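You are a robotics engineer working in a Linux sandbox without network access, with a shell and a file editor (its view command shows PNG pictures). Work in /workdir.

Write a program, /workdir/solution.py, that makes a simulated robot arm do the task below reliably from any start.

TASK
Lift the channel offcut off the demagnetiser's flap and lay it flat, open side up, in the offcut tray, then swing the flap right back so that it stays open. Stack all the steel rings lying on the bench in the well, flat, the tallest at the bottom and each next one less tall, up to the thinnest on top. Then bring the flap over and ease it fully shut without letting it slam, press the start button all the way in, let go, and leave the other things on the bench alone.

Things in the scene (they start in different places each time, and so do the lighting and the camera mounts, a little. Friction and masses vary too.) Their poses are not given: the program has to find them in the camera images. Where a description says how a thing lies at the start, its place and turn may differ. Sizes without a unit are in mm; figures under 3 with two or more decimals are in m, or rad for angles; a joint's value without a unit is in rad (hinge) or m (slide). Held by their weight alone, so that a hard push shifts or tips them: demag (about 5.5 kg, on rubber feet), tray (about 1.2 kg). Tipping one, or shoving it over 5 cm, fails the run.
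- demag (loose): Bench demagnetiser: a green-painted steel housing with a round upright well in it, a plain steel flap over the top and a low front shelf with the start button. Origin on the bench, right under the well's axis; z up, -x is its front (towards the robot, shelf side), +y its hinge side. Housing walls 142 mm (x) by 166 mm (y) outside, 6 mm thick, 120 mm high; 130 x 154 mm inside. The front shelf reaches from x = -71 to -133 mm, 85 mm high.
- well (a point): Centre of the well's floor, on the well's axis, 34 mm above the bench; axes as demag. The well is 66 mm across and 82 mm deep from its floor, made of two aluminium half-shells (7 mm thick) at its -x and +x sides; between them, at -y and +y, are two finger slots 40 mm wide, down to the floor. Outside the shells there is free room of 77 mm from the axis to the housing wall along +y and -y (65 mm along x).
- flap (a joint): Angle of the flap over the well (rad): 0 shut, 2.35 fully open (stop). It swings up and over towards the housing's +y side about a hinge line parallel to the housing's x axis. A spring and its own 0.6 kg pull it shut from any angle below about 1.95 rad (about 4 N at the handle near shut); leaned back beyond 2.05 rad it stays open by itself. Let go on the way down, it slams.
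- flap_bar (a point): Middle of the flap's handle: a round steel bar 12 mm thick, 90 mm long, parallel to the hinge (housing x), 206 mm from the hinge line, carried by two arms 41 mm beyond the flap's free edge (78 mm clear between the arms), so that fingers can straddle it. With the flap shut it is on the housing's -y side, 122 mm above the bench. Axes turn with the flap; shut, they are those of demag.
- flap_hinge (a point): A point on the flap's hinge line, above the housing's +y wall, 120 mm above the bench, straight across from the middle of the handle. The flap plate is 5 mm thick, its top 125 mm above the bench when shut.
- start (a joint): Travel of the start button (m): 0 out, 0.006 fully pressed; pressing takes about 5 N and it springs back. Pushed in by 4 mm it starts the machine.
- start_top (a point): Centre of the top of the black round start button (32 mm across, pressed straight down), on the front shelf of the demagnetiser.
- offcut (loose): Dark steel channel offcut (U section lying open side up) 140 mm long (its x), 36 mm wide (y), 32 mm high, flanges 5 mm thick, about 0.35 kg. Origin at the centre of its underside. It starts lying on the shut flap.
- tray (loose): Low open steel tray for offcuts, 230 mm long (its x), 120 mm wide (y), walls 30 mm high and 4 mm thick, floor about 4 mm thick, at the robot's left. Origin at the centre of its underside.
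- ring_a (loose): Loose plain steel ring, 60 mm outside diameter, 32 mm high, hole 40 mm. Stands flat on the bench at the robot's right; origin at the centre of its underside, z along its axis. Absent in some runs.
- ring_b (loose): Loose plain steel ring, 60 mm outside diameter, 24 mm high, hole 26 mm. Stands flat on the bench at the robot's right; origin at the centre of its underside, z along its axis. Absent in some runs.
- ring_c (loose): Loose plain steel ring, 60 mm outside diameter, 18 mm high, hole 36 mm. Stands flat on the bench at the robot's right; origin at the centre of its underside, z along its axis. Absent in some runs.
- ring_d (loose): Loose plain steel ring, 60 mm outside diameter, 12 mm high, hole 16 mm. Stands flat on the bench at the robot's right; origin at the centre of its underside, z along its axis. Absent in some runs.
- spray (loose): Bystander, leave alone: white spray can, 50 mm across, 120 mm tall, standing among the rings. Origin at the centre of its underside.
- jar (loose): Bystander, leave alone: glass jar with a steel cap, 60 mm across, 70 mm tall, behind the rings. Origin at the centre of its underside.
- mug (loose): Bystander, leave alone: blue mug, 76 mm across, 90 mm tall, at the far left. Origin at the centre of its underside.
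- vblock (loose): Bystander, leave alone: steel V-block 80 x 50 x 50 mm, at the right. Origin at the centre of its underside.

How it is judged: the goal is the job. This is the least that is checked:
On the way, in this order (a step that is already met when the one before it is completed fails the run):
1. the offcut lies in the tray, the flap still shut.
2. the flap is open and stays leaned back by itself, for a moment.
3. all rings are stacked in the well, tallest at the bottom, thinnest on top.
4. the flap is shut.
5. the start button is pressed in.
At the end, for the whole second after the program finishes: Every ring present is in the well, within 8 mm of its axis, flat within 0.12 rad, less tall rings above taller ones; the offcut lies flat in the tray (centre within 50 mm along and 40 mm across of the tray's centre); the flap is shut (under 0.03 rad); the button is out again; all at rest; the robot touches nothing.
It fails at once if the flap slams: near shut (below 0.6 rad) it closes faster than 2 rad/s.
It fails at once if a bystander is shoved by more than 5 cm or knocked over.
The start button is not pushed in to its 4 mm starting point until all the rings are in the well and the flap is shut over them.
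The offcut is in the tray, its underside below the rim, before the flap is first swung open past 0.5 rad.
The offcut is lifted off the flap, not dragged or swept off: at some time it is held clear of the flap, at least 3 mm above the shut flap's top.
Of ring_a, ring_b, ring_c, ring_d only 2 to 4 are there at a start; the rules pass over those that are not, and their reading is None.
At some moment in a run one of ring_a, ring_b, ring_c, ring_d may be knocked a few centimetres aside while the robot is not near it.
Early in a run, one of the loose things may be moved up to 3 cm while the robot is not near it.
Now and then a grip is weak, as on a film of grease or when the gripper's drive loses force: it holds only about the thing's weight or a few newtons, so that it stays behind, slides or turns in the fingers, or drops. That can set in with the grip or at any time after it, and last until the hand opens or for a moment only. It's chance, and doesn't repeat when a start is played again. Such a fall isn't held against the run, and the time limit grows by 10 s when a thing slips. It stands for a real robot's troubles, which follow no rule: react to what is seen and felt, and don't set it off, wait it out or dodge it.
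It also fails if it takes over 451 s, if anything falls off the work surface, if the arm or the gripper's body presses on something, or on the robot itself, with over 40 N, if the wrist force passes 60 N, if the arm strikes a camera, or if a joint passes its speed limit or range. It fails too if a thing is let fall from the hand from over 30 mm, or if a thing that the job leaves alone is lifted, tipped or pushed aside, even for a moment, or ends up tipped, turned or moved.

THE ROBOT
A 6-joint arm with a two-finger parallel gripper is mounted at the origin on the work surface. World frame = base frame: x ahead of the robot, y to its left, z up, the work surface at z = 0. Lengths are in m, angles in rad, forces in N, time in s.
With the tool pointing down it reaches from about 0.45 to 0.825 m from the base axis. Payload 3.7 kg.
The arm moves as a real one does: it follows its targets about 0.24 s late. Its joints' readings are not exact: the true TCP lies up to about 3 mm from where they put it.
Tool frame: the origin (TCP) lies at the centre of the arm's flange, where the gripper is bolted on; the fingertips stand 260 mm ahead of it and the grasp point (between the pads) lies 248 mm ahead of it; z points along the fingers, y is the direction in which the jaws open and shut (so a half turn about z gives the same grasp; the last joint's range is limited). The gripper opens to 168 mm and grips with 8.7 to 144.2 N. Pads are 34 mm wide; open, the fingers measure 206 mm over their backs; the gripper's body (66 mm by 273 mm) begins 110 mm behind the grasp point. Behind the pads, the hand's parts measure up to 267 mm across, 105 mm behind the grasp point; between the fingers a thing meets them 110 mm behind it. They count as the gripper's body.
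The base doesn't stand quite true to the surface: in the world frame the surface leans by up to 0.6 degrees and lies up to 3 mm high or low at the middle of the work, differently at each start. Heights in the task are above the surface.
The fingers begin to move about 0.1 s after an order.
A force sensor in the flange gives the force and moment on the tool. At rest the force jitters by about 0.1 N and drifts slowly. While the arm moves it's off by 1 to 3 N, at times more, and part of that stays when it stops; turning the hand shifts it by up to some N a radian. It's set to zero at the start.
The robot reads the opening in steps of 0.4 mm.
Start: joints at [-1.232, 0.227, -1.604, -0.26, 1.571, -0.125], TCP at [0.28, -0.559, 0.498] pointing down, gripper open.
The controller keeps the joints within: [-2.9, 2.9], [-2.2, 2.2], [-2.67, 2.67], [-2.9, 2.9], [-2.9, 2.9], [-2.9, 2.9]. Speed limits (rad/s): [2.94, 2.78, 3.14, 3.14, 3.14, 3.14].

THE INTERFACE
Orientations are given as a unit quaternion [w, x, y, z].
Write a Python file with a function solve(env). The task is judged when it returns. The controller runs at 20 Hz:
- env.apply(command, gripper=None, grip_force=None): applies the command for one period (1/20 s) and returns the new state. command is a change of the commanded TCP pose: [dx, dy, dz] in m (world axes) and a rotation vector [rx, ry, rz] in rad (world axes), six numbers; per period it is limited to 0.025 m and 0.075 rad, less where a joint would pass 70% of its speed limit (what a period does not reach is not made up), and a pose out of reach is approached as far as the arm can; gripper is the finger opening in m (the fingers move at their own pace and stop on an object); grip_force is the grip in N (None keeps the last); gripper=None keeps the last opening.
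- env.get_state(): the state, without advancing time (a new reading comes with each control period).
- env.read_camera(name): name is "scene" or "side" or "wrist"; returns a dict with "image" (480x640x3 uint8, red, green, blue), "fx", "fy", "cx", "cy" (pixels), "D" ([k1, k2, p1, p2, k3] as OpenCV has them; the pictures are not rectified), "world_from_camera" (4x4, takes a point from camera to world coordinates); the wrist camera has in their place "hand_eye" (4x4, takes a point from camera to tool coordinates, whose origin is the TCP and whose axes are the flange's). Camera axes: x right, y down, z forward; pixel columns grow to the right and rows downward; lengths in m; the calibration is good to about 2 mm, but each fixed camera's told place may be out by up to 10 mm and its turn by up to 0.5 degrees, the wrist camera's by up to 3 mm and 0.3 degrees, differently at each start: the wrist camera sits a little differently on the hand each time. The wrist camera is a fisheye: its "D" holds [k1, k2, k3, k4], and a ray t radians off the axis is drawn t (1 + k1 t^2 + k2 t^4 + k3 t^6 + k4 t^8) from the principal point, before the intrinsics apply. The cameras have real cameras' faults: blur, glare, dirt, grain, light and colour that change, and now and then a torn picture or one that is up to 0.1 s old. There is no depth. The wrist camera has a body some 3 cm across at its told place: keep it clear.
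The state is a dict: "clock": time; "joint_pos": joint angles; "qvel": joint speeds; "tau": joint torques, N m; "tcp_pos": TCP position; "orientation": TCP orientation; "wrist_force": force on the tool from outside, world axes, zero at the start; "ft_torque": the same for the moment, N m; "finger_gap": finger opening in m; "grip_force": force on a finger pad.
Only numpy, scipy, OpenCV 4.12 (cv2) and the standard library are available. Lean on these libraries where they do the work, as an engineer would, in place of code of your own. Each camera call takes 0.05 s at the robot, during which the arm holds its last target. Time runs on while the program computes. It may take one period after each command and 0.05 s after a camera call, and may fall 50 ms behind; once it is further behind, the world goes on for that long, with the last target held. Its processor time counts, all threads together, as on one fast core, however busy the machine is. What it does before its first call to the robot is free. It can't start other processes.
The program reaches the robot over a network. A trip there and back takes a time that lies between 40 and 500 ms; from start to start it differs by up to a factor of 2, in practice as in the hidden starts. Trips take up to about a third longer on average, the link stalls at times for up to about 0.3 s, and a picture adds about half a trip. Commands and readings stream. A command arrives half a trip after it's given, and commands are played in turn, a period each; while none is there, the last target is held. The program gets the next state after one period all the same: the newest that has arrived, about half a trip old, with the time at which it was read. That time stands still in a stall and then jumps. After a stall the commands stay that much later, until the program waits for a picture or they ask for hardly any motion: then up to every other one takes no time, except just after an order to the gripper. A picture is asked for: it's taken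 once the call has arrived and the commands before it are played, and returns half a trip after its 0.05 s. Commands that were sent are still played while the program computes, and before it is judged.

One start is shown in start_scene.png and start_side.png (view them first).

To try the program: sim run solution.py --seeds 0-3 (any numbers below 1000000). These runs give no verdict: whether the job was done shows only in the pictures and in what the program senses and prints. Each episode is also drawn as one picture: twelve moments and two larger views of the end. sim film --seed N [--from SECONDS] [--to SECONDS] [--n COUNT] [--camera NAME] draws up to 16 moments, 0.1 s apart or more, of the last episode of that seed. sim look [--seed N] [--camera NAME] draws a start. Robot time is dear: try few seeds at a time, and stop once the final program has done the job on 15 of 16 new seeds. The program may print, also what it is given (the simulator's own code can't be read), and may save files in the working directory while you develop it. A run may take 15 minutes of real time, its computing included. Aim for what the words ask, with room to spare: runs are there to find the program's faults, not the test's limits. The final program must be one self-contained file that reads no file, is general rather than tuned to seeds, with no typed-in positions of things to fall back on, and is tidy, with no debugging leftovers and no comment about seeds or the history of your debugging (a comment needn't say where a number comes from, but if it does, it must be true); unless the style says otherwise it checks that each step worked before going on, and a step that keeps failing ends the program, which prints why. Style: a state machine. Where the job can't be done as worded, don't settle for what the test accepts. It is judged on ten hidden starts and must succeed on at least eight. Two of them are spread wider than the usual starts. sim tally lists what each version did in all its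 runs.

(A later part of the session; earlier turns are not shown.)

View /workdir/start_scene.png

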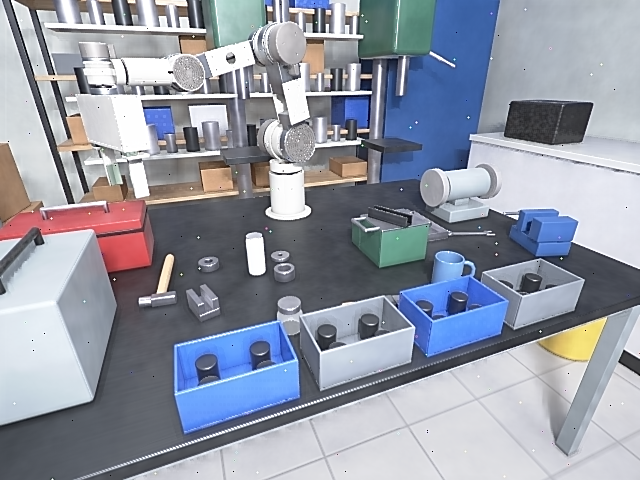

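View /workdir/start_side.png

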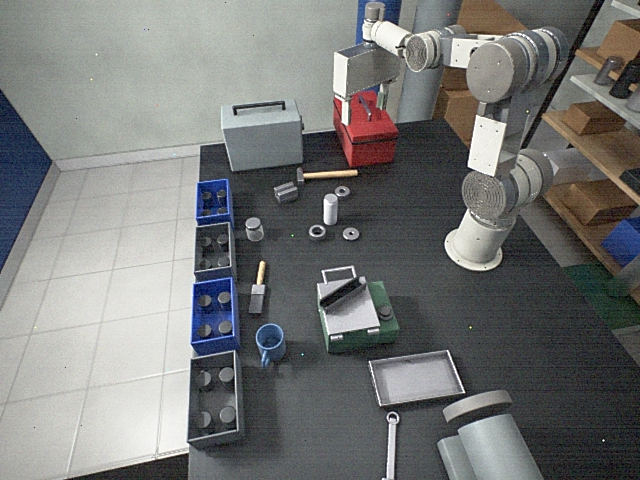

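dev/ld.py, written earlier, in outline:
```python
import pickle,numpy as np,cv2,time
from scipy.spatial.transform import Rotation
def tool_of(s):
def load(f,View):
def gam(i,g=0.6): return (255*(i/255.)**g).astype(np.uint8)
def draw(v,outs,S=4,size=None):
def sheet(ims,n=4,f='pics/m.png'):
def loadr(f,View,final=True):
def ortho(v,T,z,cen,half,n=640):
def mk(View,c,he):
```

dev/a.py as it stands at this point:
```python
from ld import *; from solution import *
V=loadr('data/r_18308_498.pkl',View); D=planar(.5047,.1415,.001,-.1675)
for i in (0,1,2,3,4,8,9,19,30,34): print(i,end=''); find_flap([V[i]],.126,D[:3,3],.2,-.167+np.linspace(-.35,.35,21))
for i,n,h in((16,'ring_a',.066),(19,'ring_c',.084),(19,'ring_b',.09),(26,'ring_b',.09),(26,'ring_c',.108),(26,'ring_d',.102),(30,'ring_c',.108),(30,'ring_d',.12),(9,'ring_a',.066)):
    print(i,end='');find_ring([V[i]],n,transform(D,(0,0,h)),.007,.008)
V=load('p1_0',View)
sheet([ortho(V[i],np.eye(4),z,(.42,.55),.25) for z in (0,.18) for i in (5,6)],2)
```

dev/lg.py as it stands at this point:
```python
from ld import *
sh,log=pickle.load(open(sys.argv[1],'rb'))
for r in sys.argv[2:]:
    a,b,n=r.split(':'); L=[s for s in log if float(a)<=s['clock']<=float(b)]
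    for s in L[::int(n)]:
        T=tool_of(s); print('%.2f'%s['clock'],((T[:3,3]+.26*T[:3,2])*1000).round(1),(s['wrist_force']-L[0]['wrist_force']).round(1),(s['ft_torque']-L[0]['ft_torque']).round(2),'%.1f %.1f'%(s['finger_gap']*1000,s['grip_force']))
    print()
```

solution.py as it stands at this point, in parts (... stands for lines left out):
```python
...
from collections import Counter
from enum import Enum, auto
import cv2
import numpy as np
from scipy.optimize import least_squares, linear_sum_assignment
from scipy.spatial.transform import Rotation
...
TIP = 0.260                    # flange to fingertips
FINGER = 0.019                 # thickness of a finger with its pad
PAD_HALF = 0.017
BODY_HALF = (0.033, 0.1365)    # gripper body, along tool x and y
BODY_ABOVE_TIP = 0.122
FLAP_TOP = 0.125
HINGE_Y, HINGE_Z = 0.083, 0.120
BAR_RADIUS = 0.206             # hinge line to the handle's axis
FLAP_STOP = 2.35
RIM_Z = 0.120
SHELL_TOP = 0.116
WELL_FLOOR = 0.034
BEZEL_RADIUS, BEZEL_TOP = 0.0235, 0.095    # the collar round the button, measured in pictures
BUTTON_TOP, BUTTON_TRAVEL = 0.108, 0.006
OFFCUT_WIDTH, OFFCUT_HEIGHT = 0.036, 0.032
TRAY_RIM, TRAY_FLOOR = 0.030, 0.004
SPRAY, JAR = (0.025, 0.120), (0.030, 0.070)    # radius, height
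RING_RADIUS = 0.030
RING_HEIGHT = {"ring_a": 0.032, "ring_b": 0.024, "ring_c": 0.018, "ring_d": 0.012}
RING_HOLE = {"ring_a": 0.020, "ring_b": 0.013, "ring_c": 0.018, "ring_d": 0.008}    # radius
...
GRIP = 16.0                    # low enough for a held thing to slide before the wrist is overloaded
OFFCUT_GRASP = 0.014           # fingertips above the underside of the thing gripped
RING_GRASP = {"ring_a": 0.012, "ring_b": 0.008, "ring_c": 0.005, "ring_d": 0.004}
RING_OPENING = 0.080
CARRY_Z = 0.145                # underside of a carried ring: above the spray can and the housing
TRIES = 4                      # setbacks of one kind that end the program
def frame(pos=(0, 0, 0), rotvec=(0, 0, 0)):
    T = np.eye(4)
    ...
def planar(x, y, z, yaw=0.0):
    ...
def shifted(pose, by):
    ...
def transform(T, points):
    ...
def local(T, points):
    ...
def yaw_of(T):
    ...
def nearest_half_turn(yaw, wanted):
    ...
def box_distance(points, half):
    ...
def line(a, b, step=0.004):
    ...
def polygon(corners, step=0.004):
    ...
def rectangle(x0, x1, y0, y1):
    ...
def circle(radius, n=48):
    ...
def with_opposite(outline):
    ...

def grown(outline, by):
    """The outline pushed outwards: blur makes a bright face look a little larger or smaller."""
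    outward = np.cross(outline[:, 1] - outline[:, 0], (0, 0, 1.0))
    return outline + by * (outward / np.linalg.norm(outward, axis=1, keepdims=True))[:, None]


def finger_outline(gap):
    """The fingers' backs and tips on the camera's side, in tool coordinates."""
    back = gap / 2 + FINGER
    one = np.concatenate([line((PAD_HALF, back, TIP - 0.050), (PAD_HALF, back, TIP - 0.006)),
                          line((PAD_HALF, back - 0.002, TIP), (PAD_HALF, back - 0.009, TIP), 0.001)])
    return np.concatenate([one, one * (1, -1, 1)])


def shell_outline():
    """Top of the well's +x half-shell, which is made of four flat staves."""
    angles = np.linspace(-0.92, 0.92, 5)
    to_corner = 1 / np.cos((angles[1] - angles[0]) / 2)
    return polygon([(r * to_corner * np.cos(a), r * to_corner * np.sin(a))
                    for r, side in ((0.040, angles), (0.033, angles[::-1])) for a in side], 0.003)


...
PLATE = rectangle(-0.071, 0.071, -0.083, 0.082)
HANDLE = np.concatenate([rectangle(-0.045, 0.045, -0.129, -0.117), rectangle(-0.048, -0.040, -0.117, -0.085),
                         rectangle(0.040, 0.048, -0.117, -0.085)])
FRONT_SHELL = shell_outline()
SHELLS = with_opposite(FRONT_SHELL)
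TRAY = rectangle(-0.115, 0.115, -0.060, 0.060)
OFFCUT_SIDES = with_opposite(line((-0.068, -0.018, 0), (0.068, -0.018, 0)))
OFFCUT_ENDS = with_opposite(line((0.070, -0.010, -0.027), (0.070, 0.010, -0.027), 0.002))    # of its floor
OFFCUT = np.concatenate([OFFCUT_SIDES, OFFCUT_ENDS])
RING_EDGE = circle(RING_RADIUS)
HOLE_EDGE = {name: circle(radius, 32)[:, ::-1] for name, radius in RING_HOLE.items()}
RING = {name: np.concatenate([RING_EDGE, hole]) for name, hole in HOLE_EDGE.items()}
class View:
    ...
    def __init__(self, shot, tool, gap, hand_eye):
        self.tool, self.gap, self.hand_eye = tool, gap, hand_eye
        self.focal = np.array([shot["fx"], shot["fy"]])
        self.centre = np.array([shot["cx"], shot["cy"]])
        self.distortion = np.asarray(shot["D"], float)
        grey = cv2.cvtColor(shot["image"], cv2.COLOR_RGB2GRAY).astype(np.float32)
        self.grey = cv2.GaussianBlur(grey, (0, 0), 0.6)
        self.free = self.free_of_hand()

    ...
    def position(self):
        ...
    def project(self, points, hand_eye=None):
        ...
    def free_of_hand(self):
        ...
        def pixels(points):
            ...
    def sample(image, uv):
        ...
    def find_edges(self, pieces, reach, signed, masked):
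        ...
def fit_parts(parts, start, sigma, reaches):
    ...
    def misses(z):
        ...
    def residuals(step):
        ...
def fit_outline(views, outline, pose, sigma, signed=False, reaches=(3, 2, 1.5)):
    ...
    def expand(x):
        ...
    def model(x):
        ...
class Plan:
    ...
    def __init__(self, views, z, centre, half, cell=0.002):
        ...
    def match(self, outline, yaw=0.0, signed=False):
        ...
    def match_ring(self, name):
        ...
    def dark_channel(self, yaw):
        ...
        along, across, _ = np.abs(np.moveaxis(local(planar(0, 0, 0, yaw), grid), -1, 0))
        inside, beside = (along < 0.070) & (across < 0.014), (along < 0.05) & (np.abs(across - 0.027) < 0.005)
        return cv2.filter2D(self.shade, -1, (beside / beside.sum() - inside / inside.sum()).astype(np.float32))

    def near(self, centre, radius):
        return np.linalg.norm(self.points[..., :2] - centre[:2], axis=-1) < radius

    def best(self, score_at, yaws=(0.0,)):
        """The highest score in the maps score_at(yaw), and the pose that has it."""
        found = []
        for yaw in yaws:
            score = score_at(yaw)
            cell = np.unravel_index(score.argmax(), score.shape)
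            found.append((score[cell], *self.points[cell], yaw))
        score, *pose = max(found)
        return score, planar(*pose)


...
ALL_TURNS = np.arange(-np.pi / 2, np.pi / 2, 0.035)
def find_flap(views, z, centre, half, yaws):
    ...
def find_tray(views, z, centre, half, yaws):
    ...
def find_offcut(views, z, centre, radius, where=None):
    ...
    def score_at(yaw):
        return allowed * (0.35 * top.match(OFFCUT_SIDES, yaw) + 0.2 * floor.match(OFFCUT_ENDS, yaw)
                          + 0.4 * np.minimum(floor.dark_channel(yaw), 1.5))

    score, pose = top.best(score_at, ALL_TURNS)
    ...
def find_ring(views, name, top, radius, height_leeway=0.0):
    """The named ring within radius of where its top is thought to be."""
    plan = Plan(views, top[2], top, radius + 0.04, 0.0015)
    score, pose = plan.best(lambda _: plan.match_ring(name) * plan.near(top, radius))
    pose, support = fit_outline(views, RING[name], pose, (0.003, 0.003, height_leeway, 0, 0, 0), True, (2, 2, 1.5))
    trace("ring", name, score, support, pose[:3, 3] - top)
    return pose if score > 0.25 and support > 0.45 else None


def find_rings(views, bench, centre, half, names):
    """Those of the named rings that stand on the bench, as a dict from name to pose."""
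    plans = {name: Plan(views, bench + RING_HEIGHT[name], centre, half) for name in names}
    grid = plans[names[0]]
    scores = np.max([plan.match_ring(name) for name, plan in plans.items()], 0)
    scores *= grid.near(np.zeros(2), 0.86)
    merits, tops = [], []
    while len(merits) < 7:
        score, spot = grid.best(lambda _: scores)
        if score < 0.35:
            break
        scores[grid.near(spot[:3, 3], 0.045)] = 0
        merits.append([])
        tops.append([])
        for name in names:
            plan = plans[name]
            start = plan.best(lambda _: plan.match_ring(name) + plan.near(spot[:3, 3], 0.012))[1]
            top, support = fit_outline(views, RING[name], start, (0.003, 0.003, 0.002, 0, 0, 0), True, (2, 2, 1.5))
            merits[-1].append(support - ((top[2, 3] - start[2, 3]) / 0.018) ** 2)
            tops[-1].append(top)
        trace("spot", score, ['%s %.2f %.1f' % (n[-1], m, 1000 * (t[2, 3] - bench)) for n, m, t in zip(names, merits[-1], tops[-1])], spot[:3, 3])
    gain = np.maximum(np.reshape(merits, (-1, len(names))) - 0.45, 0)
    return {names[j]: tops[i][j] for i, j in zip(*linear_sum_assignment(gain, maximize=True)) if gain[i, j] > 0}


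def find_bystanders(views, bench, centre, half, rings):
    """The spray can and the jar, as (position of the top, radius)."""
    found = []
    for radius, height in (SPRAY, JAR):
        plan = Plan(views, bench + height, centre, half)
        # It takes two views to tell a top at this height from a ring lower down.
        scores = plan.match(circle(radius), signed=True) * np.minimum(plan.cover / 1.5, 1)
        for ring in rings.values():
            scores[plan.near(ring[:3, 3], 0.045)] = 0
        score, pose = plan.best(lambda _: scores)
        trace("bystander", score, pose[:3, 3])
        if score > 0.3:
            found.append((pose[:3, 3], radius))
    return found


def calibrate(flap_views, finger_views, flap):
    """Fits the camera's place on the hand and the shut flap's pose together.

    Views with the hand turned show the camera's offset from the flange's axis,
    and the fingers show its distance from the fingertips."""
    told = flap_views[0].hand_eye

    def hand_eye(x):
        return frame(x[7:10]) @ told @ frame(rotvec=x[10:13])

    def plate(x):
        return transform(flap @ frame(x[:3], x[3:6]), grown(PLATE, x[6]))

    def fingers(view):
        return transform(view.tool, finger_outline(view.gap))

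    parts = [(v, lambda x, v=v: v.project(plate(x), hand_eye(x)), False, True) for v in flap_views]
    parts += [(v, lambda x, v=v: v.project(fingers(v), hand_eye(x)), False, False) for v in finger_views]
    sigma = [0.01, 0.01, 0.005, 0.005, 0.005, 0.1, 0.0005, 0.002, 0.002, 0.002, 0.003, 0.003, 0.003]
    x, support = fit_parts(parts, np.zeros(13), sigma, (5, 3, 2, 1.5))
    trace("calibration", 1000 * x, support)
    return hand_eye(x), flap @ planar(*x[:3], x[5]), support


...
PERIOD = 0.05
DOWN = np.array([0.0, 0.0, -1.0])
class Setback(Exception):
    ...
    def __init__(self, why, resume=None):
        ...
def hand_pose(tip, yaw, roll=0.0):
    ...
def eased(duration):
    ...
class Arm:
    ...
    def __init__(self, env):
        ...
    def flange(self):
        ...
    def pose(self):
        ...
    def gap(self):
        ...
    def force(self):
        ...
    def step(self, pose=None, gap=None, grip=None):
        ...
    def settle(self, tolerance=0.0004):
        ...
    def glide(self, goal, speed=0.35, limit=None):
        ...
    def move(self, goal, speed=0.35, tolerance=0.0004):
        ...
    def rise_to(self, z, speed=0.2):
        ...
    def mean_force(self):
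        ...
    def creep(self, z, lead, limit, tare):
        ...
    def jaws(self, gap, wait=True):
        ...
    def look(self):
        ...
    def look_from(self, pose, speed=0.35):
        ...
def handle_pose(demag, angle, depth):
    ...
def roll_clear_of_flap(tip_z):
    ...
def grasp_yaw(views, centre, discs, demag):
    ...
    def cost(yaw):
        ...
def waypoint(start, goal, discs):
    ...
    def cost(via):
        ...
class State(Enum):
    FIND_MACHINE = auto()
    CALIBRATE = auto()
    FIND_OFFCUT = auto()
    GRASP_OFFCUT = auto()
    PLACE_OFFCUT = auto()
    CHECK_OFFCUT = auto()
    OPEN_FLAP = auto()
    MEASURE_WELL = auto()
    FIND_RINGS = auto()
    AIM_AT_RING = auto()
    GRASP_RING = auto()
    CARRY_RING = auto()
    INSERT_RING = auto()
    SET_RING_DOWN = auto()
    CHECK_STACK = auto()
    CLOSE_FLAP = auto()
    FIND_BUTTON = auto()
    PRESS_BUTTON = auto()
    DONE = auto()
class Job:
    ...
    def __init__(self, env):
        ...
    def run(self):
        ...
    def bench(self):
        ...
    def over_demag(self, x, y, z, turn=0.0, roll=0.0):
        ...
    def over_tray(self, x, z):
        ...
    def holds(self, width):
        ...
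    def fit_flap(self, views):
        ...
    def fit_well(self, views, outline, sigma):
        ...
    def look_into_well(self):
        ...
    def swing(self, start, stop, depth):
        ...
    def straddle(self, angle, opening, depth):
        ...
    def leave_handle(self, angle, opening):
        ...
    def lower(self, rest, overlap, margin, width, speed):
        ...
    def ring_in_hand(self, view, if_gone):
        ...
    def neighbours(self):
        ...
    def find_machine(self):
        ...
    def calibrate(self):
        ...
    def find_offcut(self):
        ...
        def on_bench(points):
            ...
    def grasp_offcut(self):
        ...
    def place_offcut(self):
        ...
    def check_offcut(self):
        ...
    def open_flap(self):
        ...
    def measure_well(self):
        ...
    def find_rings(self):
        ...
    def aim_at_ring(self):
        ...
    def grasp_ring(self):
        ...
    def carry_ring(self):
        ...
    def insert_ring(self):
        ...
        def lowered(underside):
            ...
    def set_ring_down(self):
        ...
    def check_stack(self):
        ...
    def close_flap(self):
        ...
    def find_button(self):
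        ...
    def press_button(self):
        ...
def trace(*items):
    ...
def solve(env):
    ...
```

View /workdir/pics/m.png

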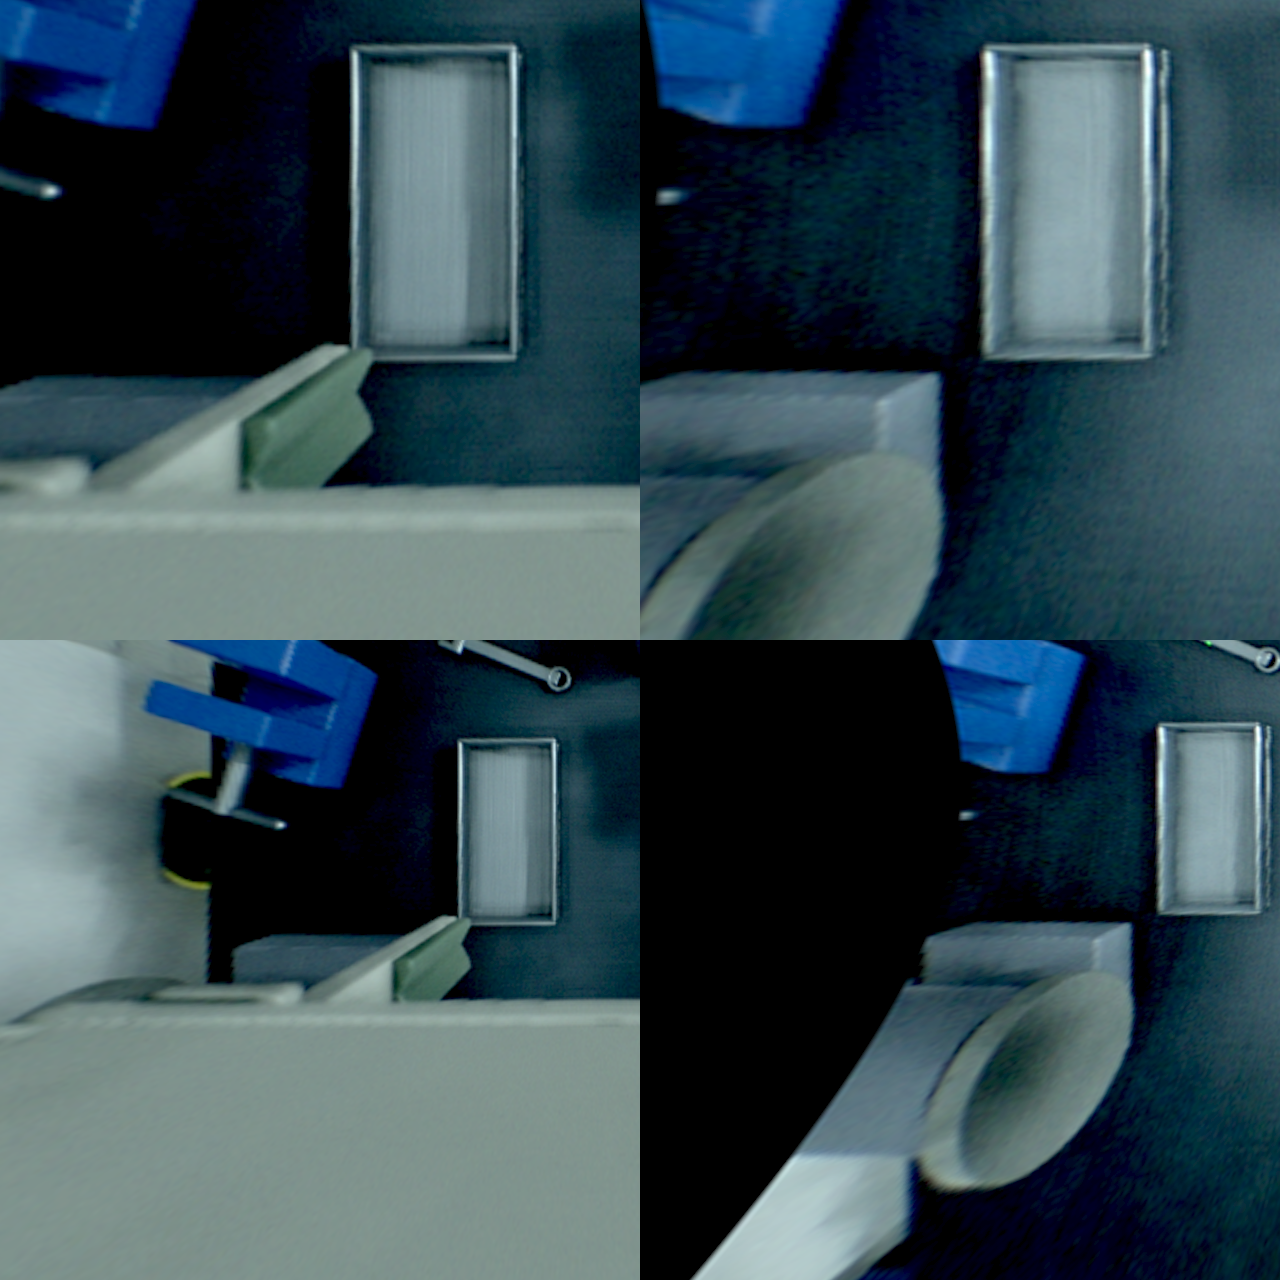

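```bash
cd /workdir; cat > dev/a.py <<'E'
from ld import *; from solution import *; import solution as S, glob, copy
S.trace=lambda *a:None
ims=[]
for f in sorted(glob.glob('data/r_1[89]*.pkl')):
    V=loadr(f,View); told=pickle.load(open(f,'rb'))[0][0]['hand_eye']
    v=V[-1]; flap=find_flap([v],.126,v.tool[:3,3]+(.1,0,0),.2,yaw_of(v.tool)+np.linspace(-.1,.1,7))
    flap,_=fit_outline([v],PLATE,flap,(.004,.004,.003,0,0,.03)); D=flap@planar(0,0,-FLAP_TOP)
    c=cv2.GaussianBlur(v.colour.astype(np.float32),(0,0),1.0); g=(c[...,1]-(c[...,0]+c[...,2])/2)/(c.mean(2)+15)
    w=copy.copy(v); w.colour=np.repeat(np.clip(60+250*g,0,255).astype(np.uint8)[...,None],3,2)
    ims+=[ortho(v,D,.095,(-.1,.02),.06,380),ortho(w,D,.095,(-.1,.02),.06,380)]
    flap=find_flap(V[2:5],.126,D[:3,3],.2,yaw_of(D)+np.linspace(-.1,.1,7))
    for free in (1e-6,.002):
        def HE(x): return frame(x[7:10])@told@frame(rotvec=x[10:13])
        def pl(x): return transform(flap@frame(x[:3],x[3:6]),grown(PLATE,x[6]))
        def fi(v,x):
            o=finger_outline(v.gap).copy(); o[...,0]+=x[13]; return transform(v.tool,o)
        parts=[(v,lambda x,v=v:v.project(pl(x),HE(x)),False,True) for v in V[2:5]]+[(v,lambda x,v=v:v.project(fi(v,x),HE(x)),False,False) for v in V[:5]]
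        x,sup=fit_parts(parts,np.zeros(14),[.01,.01,.005,.005,.005,.1,.0005,.002,.002,.002,.003,.003,.003,free],(5,3,2,1.5))
        print((x*1000).round(1)[[2,3,4,6,7,8,9,10,11,12,13]],round(sup,3))
sheet(ims[::2]+ims[1::2],5)
E
python3 dev/a.py; sim film --seed 6 --from 36 --to 52 --n 4 --camera side;  python3 dev/lg.py data/r_19145_934.pkl 25:28:2
```

View /workdir/pics/m.png

```text
[-0.1  2.1  1.   0.3  1.  -0.7 -1.6  3.7 -2.5 -3.1  0. ] 0.893
[-1.8  2.5  1.2  0.6  2.  -0.6 -0.9  1.6 -2.5 -3.   0.7] 0.901
[ 3.3  3.4  1.1  0.  -1.4 -1.1  0.5  5.3 -0.9 -0.3  0. ] 0.899
[ 1.   4.   1.   0.5  0.  -1.   1.4  2.  -0.9 -0.2  0.9] 0.899
[-0.1  1.8  1.   0.2 -0.6  0.6 -0.5  4.1 -1.8 -3.9  0. ] 0.878
[-2.4  2.4  1.1  0.6  0.8  0.7  0.2  1.2 -1.9 -3.7  1. ] 0.907
[ 2.9  1.3  0.5  0.1 -1.   0.2 -1.3  4.8 -0.6  1.9  0. ] 0.88
[ 0.   2.   0.8  0.6  0.7  0.3 -0.3  1.1 -0.7  2.2  1.1] 0.902
[ 0.3 -0.7  1.3 -0.  -3.  -0.8 -2.9  2.6 -2.1 -2.2  0. ] 0.925
[-1.9 -0.3  1.4  0.4 -1.6 -0.8 -2.  -0.7 -2.2 -2.2  0.8] 0.924
picture: /workdir/pics/part_0_6.png
25.03 [479.6 163.7 179.9] [0. 0. 0.] [0. 0. 0.] 64.0 0.0
25.13 [479.6 163.7 178.1] [ 0.  -0.6  0.5] [-0.02 -0.   -0.  ] 64.0 0.0
25.23 [479.6 163.7 175.5] [ 0.2 -0.4 -0.4] [-0.02  0.   -0.01] 64.0 0.0
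25.27 [479.5 163.7 174. ] [-0.   0.  -0.1] [-0.01  0.03 -0.01] 64.0 0.0
25.43 [479.5 163.6 167.3] [ 0.2  0.  -0.1] [0.02 0.01 0.  ] 64.0 0.0
25.53 [479.5 163.6 162.9] [-0.3  0.1 -0.4] [ 0.02  0.01 -0.01] 64.0 0.0
25.62 [479.5 163.6 158.7] [-0.3  0.  -0. ] [ 0.02  0.01 -0.  ] 64.0 0.0
25.70 [479.4 163.6 155.4] [ 0.3  0.5 -0.2] [ 0.01 -0.01 -0.01] 64.0 0.0
25.82 [479.5 163.6 150.2] [-0.1 -0.3 -0.3] [ 0.01 -0.   -0.  ] 64.0 0.0
25.93 [479.4 163.6 146.5] [-0.1  0.4 -0.5] [ 0.01 -0.01 -0.  ] 64.0 0.0
26.02 [479.4 163.6 143.7] [-0.  -0.2 -0.7] [-0.02 -0.03 -0.03] 64.0 0.0
26.13 [479.4 163.6 141.8] [ 0.2  0.2 -0.4] [-0.01 -0.03 -0.03] 64.0 0.0
26.23 [479.5 163.6 141. ] [ 0.1 -0.1 -0.4] [ 0.   -0.01 -0.01] 64.0 0.0
26.29 [479.5 163.6 140.8] [-0.1  0.  -0.6] [-0.01 -0.   -0.01] 64.0 0.0
26.43 [479.6 163.7 140.6] [ 0.1 -0.1 -0.6] [-0.02 -0.02 -0.  ] 64.0 0.0
26.52 [479.6 163.6 140.5] [ 0.1  0.2 -0.4] [-0.01  0.01 -0.  ] 64.0 0.0
26.58 [479.6 163.6 140.4] [ 0.2  0.3 -0.6] [ 0.01 -0.01 -0.01] 64.0 0.0
26.73 [479.6 163.7 140.3] [ 0.1 -0.1 -0.4] [ 0.01 -0.02 -0.02] 55.6 0.0
26.83 [479.6 163.6 140.3] [ 0.1  0.1 -0.4] [ 0.   -0.   -0.02] 39.6 0.0
26.92 [479.5 163.7 140.2] [-0.3  0.4 -0.2] [ 0.08  0.08 -0.02] 36.2 16.0
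27.01 [479.5 163.7 140.2] [-0.2  0.5  0. ] [ 0.08  0.08 -0.  ] 36.2 16.0
27.13 [479.6 163.6 140.2] [ 0.2 -0.2 -0.1] [-0.05  0.02 -0.02] 35.8 16.0
27.23 [479.6 163.7 140.3] [-0.1 -0.2 -0.1] [-0.06  0.02 -0.01] 35.8 16.0
27.30 [479.6 163.6 140.3] [-0.3  0.  -0.2] [-0.04  0.02 -0.01] 35.8 16.0
27.42 [479.5 163.6 140.2] [ 0.  -0.3  0. ] [-0.04  0.04 -0.02] 35.8 16.0
27.52 [479.5 163.7 140.2] [ 0.1 -0.2  0.4] [-0.06 -0.02 -0.01] 35.8 16.0
27.63 [479.5 163.6 140.2] [-0.  -0.3  0.8] [-0.1  -0.03 -0.  ] 35.8 16.0
27.73 [479.3 163.6 140.1] [1.5 0.3 1.2] [ 0.19 -0.43 -0.05] 35.8 16.0
27.83 [478.1 163.4 140.9] [-0.2  0.  -3.7] [ 0.04 -0.04 -0.03] 35.8 16.0
27.93 [478.3 163.4 144.8] [ 0.1  0.6 -3.4] [-0.08  0.05  0.  ] 35.8 16.0
```

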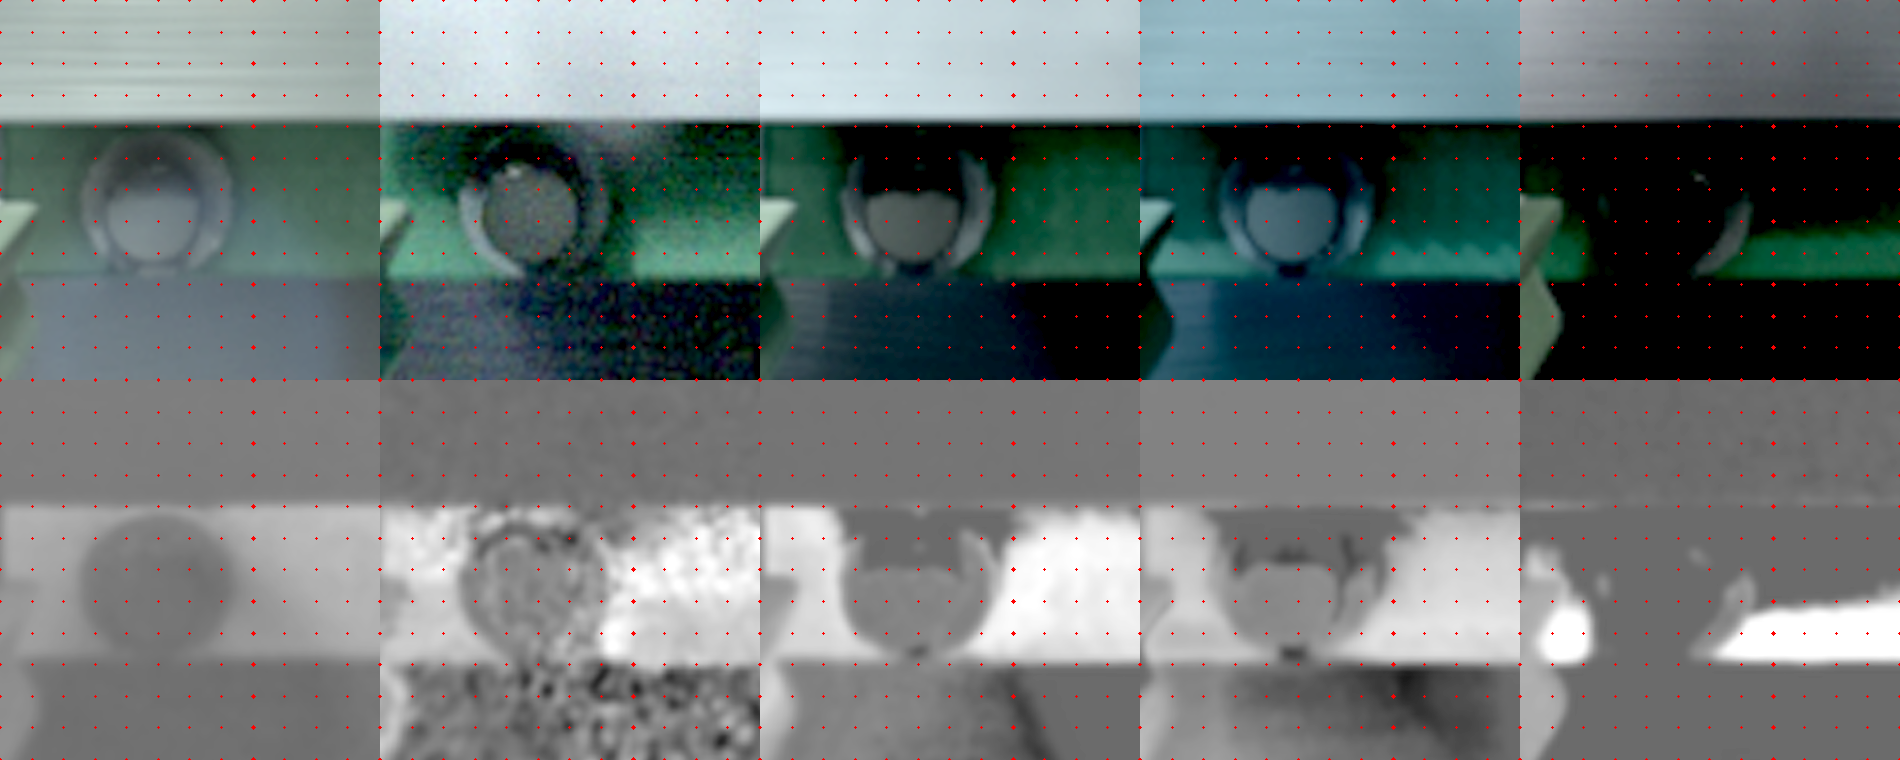

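```bash
cd /workdir; python3 - <<'E'
s=open('solution.py').read()
def rep(a,b,n=1):
    global s
    assert s.count(a)>=1,a
    if n==1: assert s.count(a)==1,a
    s=s.replace(a,b)
def between(a,b,new):
    global s
    i=s.index(a); j=s.index(b,i); s=s[:i]+new+s[j:]
between("def finger_outline","def shell_outline",'''def finger_outline(gap):
    """The fingers' backs and tips on the camera's side, in tool coordinates."""
    front, back = PAD_HALF + 0.0009, gap / 2 + FINGER    # in the pictures they are a little wider than the pads
    one = np.concatenate([line((front, back, TIP - 0.050), (front, back, TIP - 0.006)),
                          line((front, back - 0.002, TIP), (front, back - 0.009, TIP), 0.001)])
    return np.concatenate([one, one * (1, -1, 1)])


''')
rep('''        grey = cv2.cvtColor(shot["image"], cv2.COLOR_RGB2GRAY).astype(np.float32)
        self.grey = cv2.GaussianBlur(grey, (0, 0), 0.6)
''','''        image = cv2.GaussianBlur(shot["image"].astype(np.float32), (0, 0), 0.6)
        self.grey = cv2.cvtColor(image, cv2.COLOR_RGB2GRAY)
        self.green = cv2.transform(image, np.array([[-0.5, 1.0, -0.5]]))
''')
between("    def best(self","# -----",'''    def best(self, score_at, yaws=(0.0,), allowed=True):
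        """The highest score in the allowed cells of the maps score_at(yaw), and the pose that has it."""
        found = []
        for yaw in yaws:
            score = np.where(allowed, score_at(yaw), -1.0)
            cell = np.unravel_index(score.argmax(), score.shape)
            found.append((score[cell], *self.points[cell], yaw))
        score, *pose = max(found)
        return score, planar(*pose)


''')
rep('''        return allowed * (0.35 * top.match(OFFCUT_SIDES, yaw) + 0.2 * floor.match(OFFCUT_ENDS, yaw)
                          + 0.4 * np.minimum(floor.dark_channel(yaw), 1.5))

    score, pose = top.best(score_at, ALL_TURNS)''','''        return (0.35 * top.match(OFFCUT_SIDES, yaw) + 0.2 * floor.match(OFFCUT_ENDS, yaw)
                + 0.4 * np.minimum(floor.dark_channel(yaw), 1.5))

    score, pose = top.best(score_at, ALL_TURNS, allowed)''')
rep("plan.best(lambda _: plan.match_ring(name) * plan.near(top, radius))","plan.best(lambda _: plan.match_ring(name), allowed=plan.near(top, radius))")
rep("plan.best(lambda _: plan.match_ring(name) + plan.near(spot[:3, 3], 0.012))[1]","plan.best(lambda _: plan.match_ring(name), allowed=plan.near(spot[:3, 3], 0.012))[1]")
rep('''        for ring in rings.values():
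            scores[plan.near(ring[:3, 3], 0.045)] = 0
''','''        for taken in [ring[:3, 3] for ring in rings.values()] + [top for top, _ in found]:
            scores[plan.near(taken, 0.045)] = 0
''')
rep('''def calibrate(flap_views''','''def find_button(sightings):
    """Where on the green shelf the button and its grey collar are, in the demagnetiser's frame, or None.

    sightings lists (view, pose of the demagnetiser). Several are needed, as the hand shades the shelf."""
    cell = 0.002
    shelf = np.stack([*np.mgrid[-0.131:-0.072:cell, -0.078:0.079:cell]], -1)
    shelf = np.dstack([shelf, np.full(shelf.shape[:2], COLLAR_TOP)])
    green, grey, seen = np.zeros((3, *shelf.shape[:2]), np.float32)
    for view, demag in sightings:
        uv, eye = view.project(transform(demag, shelf)), local(demag, view.position)
        past_flap = shelf[..., 0] + (eye[0] - shelf[..., 0]) * (FLAP_TOP - COLLAR_TOP) / (eye[2] - COLLAR_TOP) < -0.073
        visible = past_flap & (view.sample(view.free, uv) > 0)
        green += visible * view.sample(view.green, uv)
        grey += visible * (view.sample(view.grey, uv) + 5)
        seen += visible
    greenness, seen = green / np.maximum(grey, 1), (seen > 0).astype(np.float32)
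    radius = np.hypot(*np.mgrid[-16:17, -16:17]) * cell

    def mean_over(zone):
        total, count = (cv2.filter2D(image, -1, zone.astype(np.float32), borderType=cv2.BORDER_CONSTANT)
                        for image in (greenness, seen))
        return total / np.maximum(count, 1)

    contrast = mean_over((radius > COLLAR_RADIUS) & (radius < COLLAR_RADIUS + 0.008)) - mean_over(radius < COLLAR_RADIUS)
    contrast *= box_distance(shelf - (-0.102, 0, 0), (0.012, 0.06)) < 0
    best = np.unravel_index(contrast.argmax(), contrast.shape)
    trace("button", contrast[best], 1000 * shelf[best])
    return np.r_[shelf[best][:2], BUTTON_TOP] if contrast[best] > 0.04 else None


def calibrate(flap_views''')
s=s.replace("BEZEL_","COLLAR_")
open('solution.py','w').write(s)
E
cat > dev/a.py <<'E'
from ld import *; from solution import *; import solution as S, glob, copy
tr=S.trace
for f in sorted(glob.glob('data/r_1[89]*.pkl')):
    S.trace=lambda *a:None
    V=loadr(f,View); told=pickle.load(open(f,'rb'))[0][0]['hand_eye']
    V[0].hand_eye[:]=told
    flap=find_flap(V[2:5],.126,V[3].tool[:3,3],.25,yaw_of(V[3].tool)+np.linspace(-.1,.1,7))
    he,flap,sup=calibrate(V[2:5],V[:5],flap); V[0].hand_eye[:]=he; D=flap@planar(0,0,-FLAP_TOP)
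    print(f,D[:3,3],sup)
    S.trace=tr
    find_button([(v,D) for v in V[2:5]]);find_button([(V[-1],D)]);find_button([(v,D) for v in V[2:5]+V[-1:]])
    S.trace=lambda *a:None
    sv=[v for v in V if abs(v.tool[2,3]-.48)<.002][:3]
    R=find_rings(sv,D[2,3],(.52,-.25),(.34,.45),list(RING))
    print({n:(T[:2,3].round(2),round(1000*(T[2,3]-RING_HEIGHT[n]-D[2,3]),1)) for n,T in R.items()})
E
python3 dev/a.py
```

View /workdir/pics/part_0_6.png

```text
data/r_18308_498.pkl [ 0.5065  0.1416 -0.0015] 0.905738686615566
   button 0.131 [-105.   30.   95.]
   button 0.136 [-107.   30.   95.]
   button 0.128 [-105.   30.   95.]
{'ring_b': (array([ 0.43, -0.21]), np.float64(-2.0)), 'ring_c': (array([ 0.56, -0.01]), np.float64(-0.4)), 'ring_a': (array([ 0.33, -0.37]), np.float64(-0.4))}
data/r_19006_936.pkl [0.5965 0.1828 0.002 ] 0.9014322532797759
   button 0.166 [-105.   32.   95.]
   button 0.31 [-109.   32.   95.]
   button 0.18 [-107.   32.   95.]
{'ring_a': (array([ 0.47, -0.13]), np.float64(0.0)), 'ring_c': (array([ 0.64, -0.29]), np.float64(-1.1))}
data/r_19080_938.pkl [ 0.5409  0.0432 -0.0012] 0.9075374003476316
   button 0.266 [-105.   30.   95.]
   button 0.349 [-105.   30.   95.]
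   button 0.279 [-105.   30.   95.]
{'ring_c': (array([ 0.42, -0.33]), np.float64(-0.3)), 'ring_a': (array([ 0.64, -0.12]), np.float64(0.3))}
data/r_19111_937.pkl [0.5433 0.0774 0.0016] 0.9008288113576062
   button 0.213 [-107.   32.   95.]
   button 0.259 [-91.  16.  95.]
   button 0.211 [-105.   32.   95.]
{'ring_b': (array([ 0.43, -0.41]), np.float64(-4.2)), 'ring_d': (array([ 0.68, -0.24]), np.float64(-1.6)), 'ring_a': (array([ 0.61, -0.38]), np.float64(-2.5))}
data/r_19145_934.pkl [ 0.4995  0.1687 -0.0011] 0.9226462886018573
   button 0.35 [-105.   30.   95.]
   button 0.417 [-91. -30.  95.]
   button 0.324 [-105.   30.   95.]
{'ring_a': (array([ 0.66, -0.13]), np.float64(-0.6)), 'ring_b': (array([ 0.62, -0.3 ]), np.float64(-2.2)), 'ring_d': (array([ 0.52, -0.09]), np.float64(-0.6)), 'ring_c': (array([ 0.48, -0.23]), np.float64(-1.8))}
```

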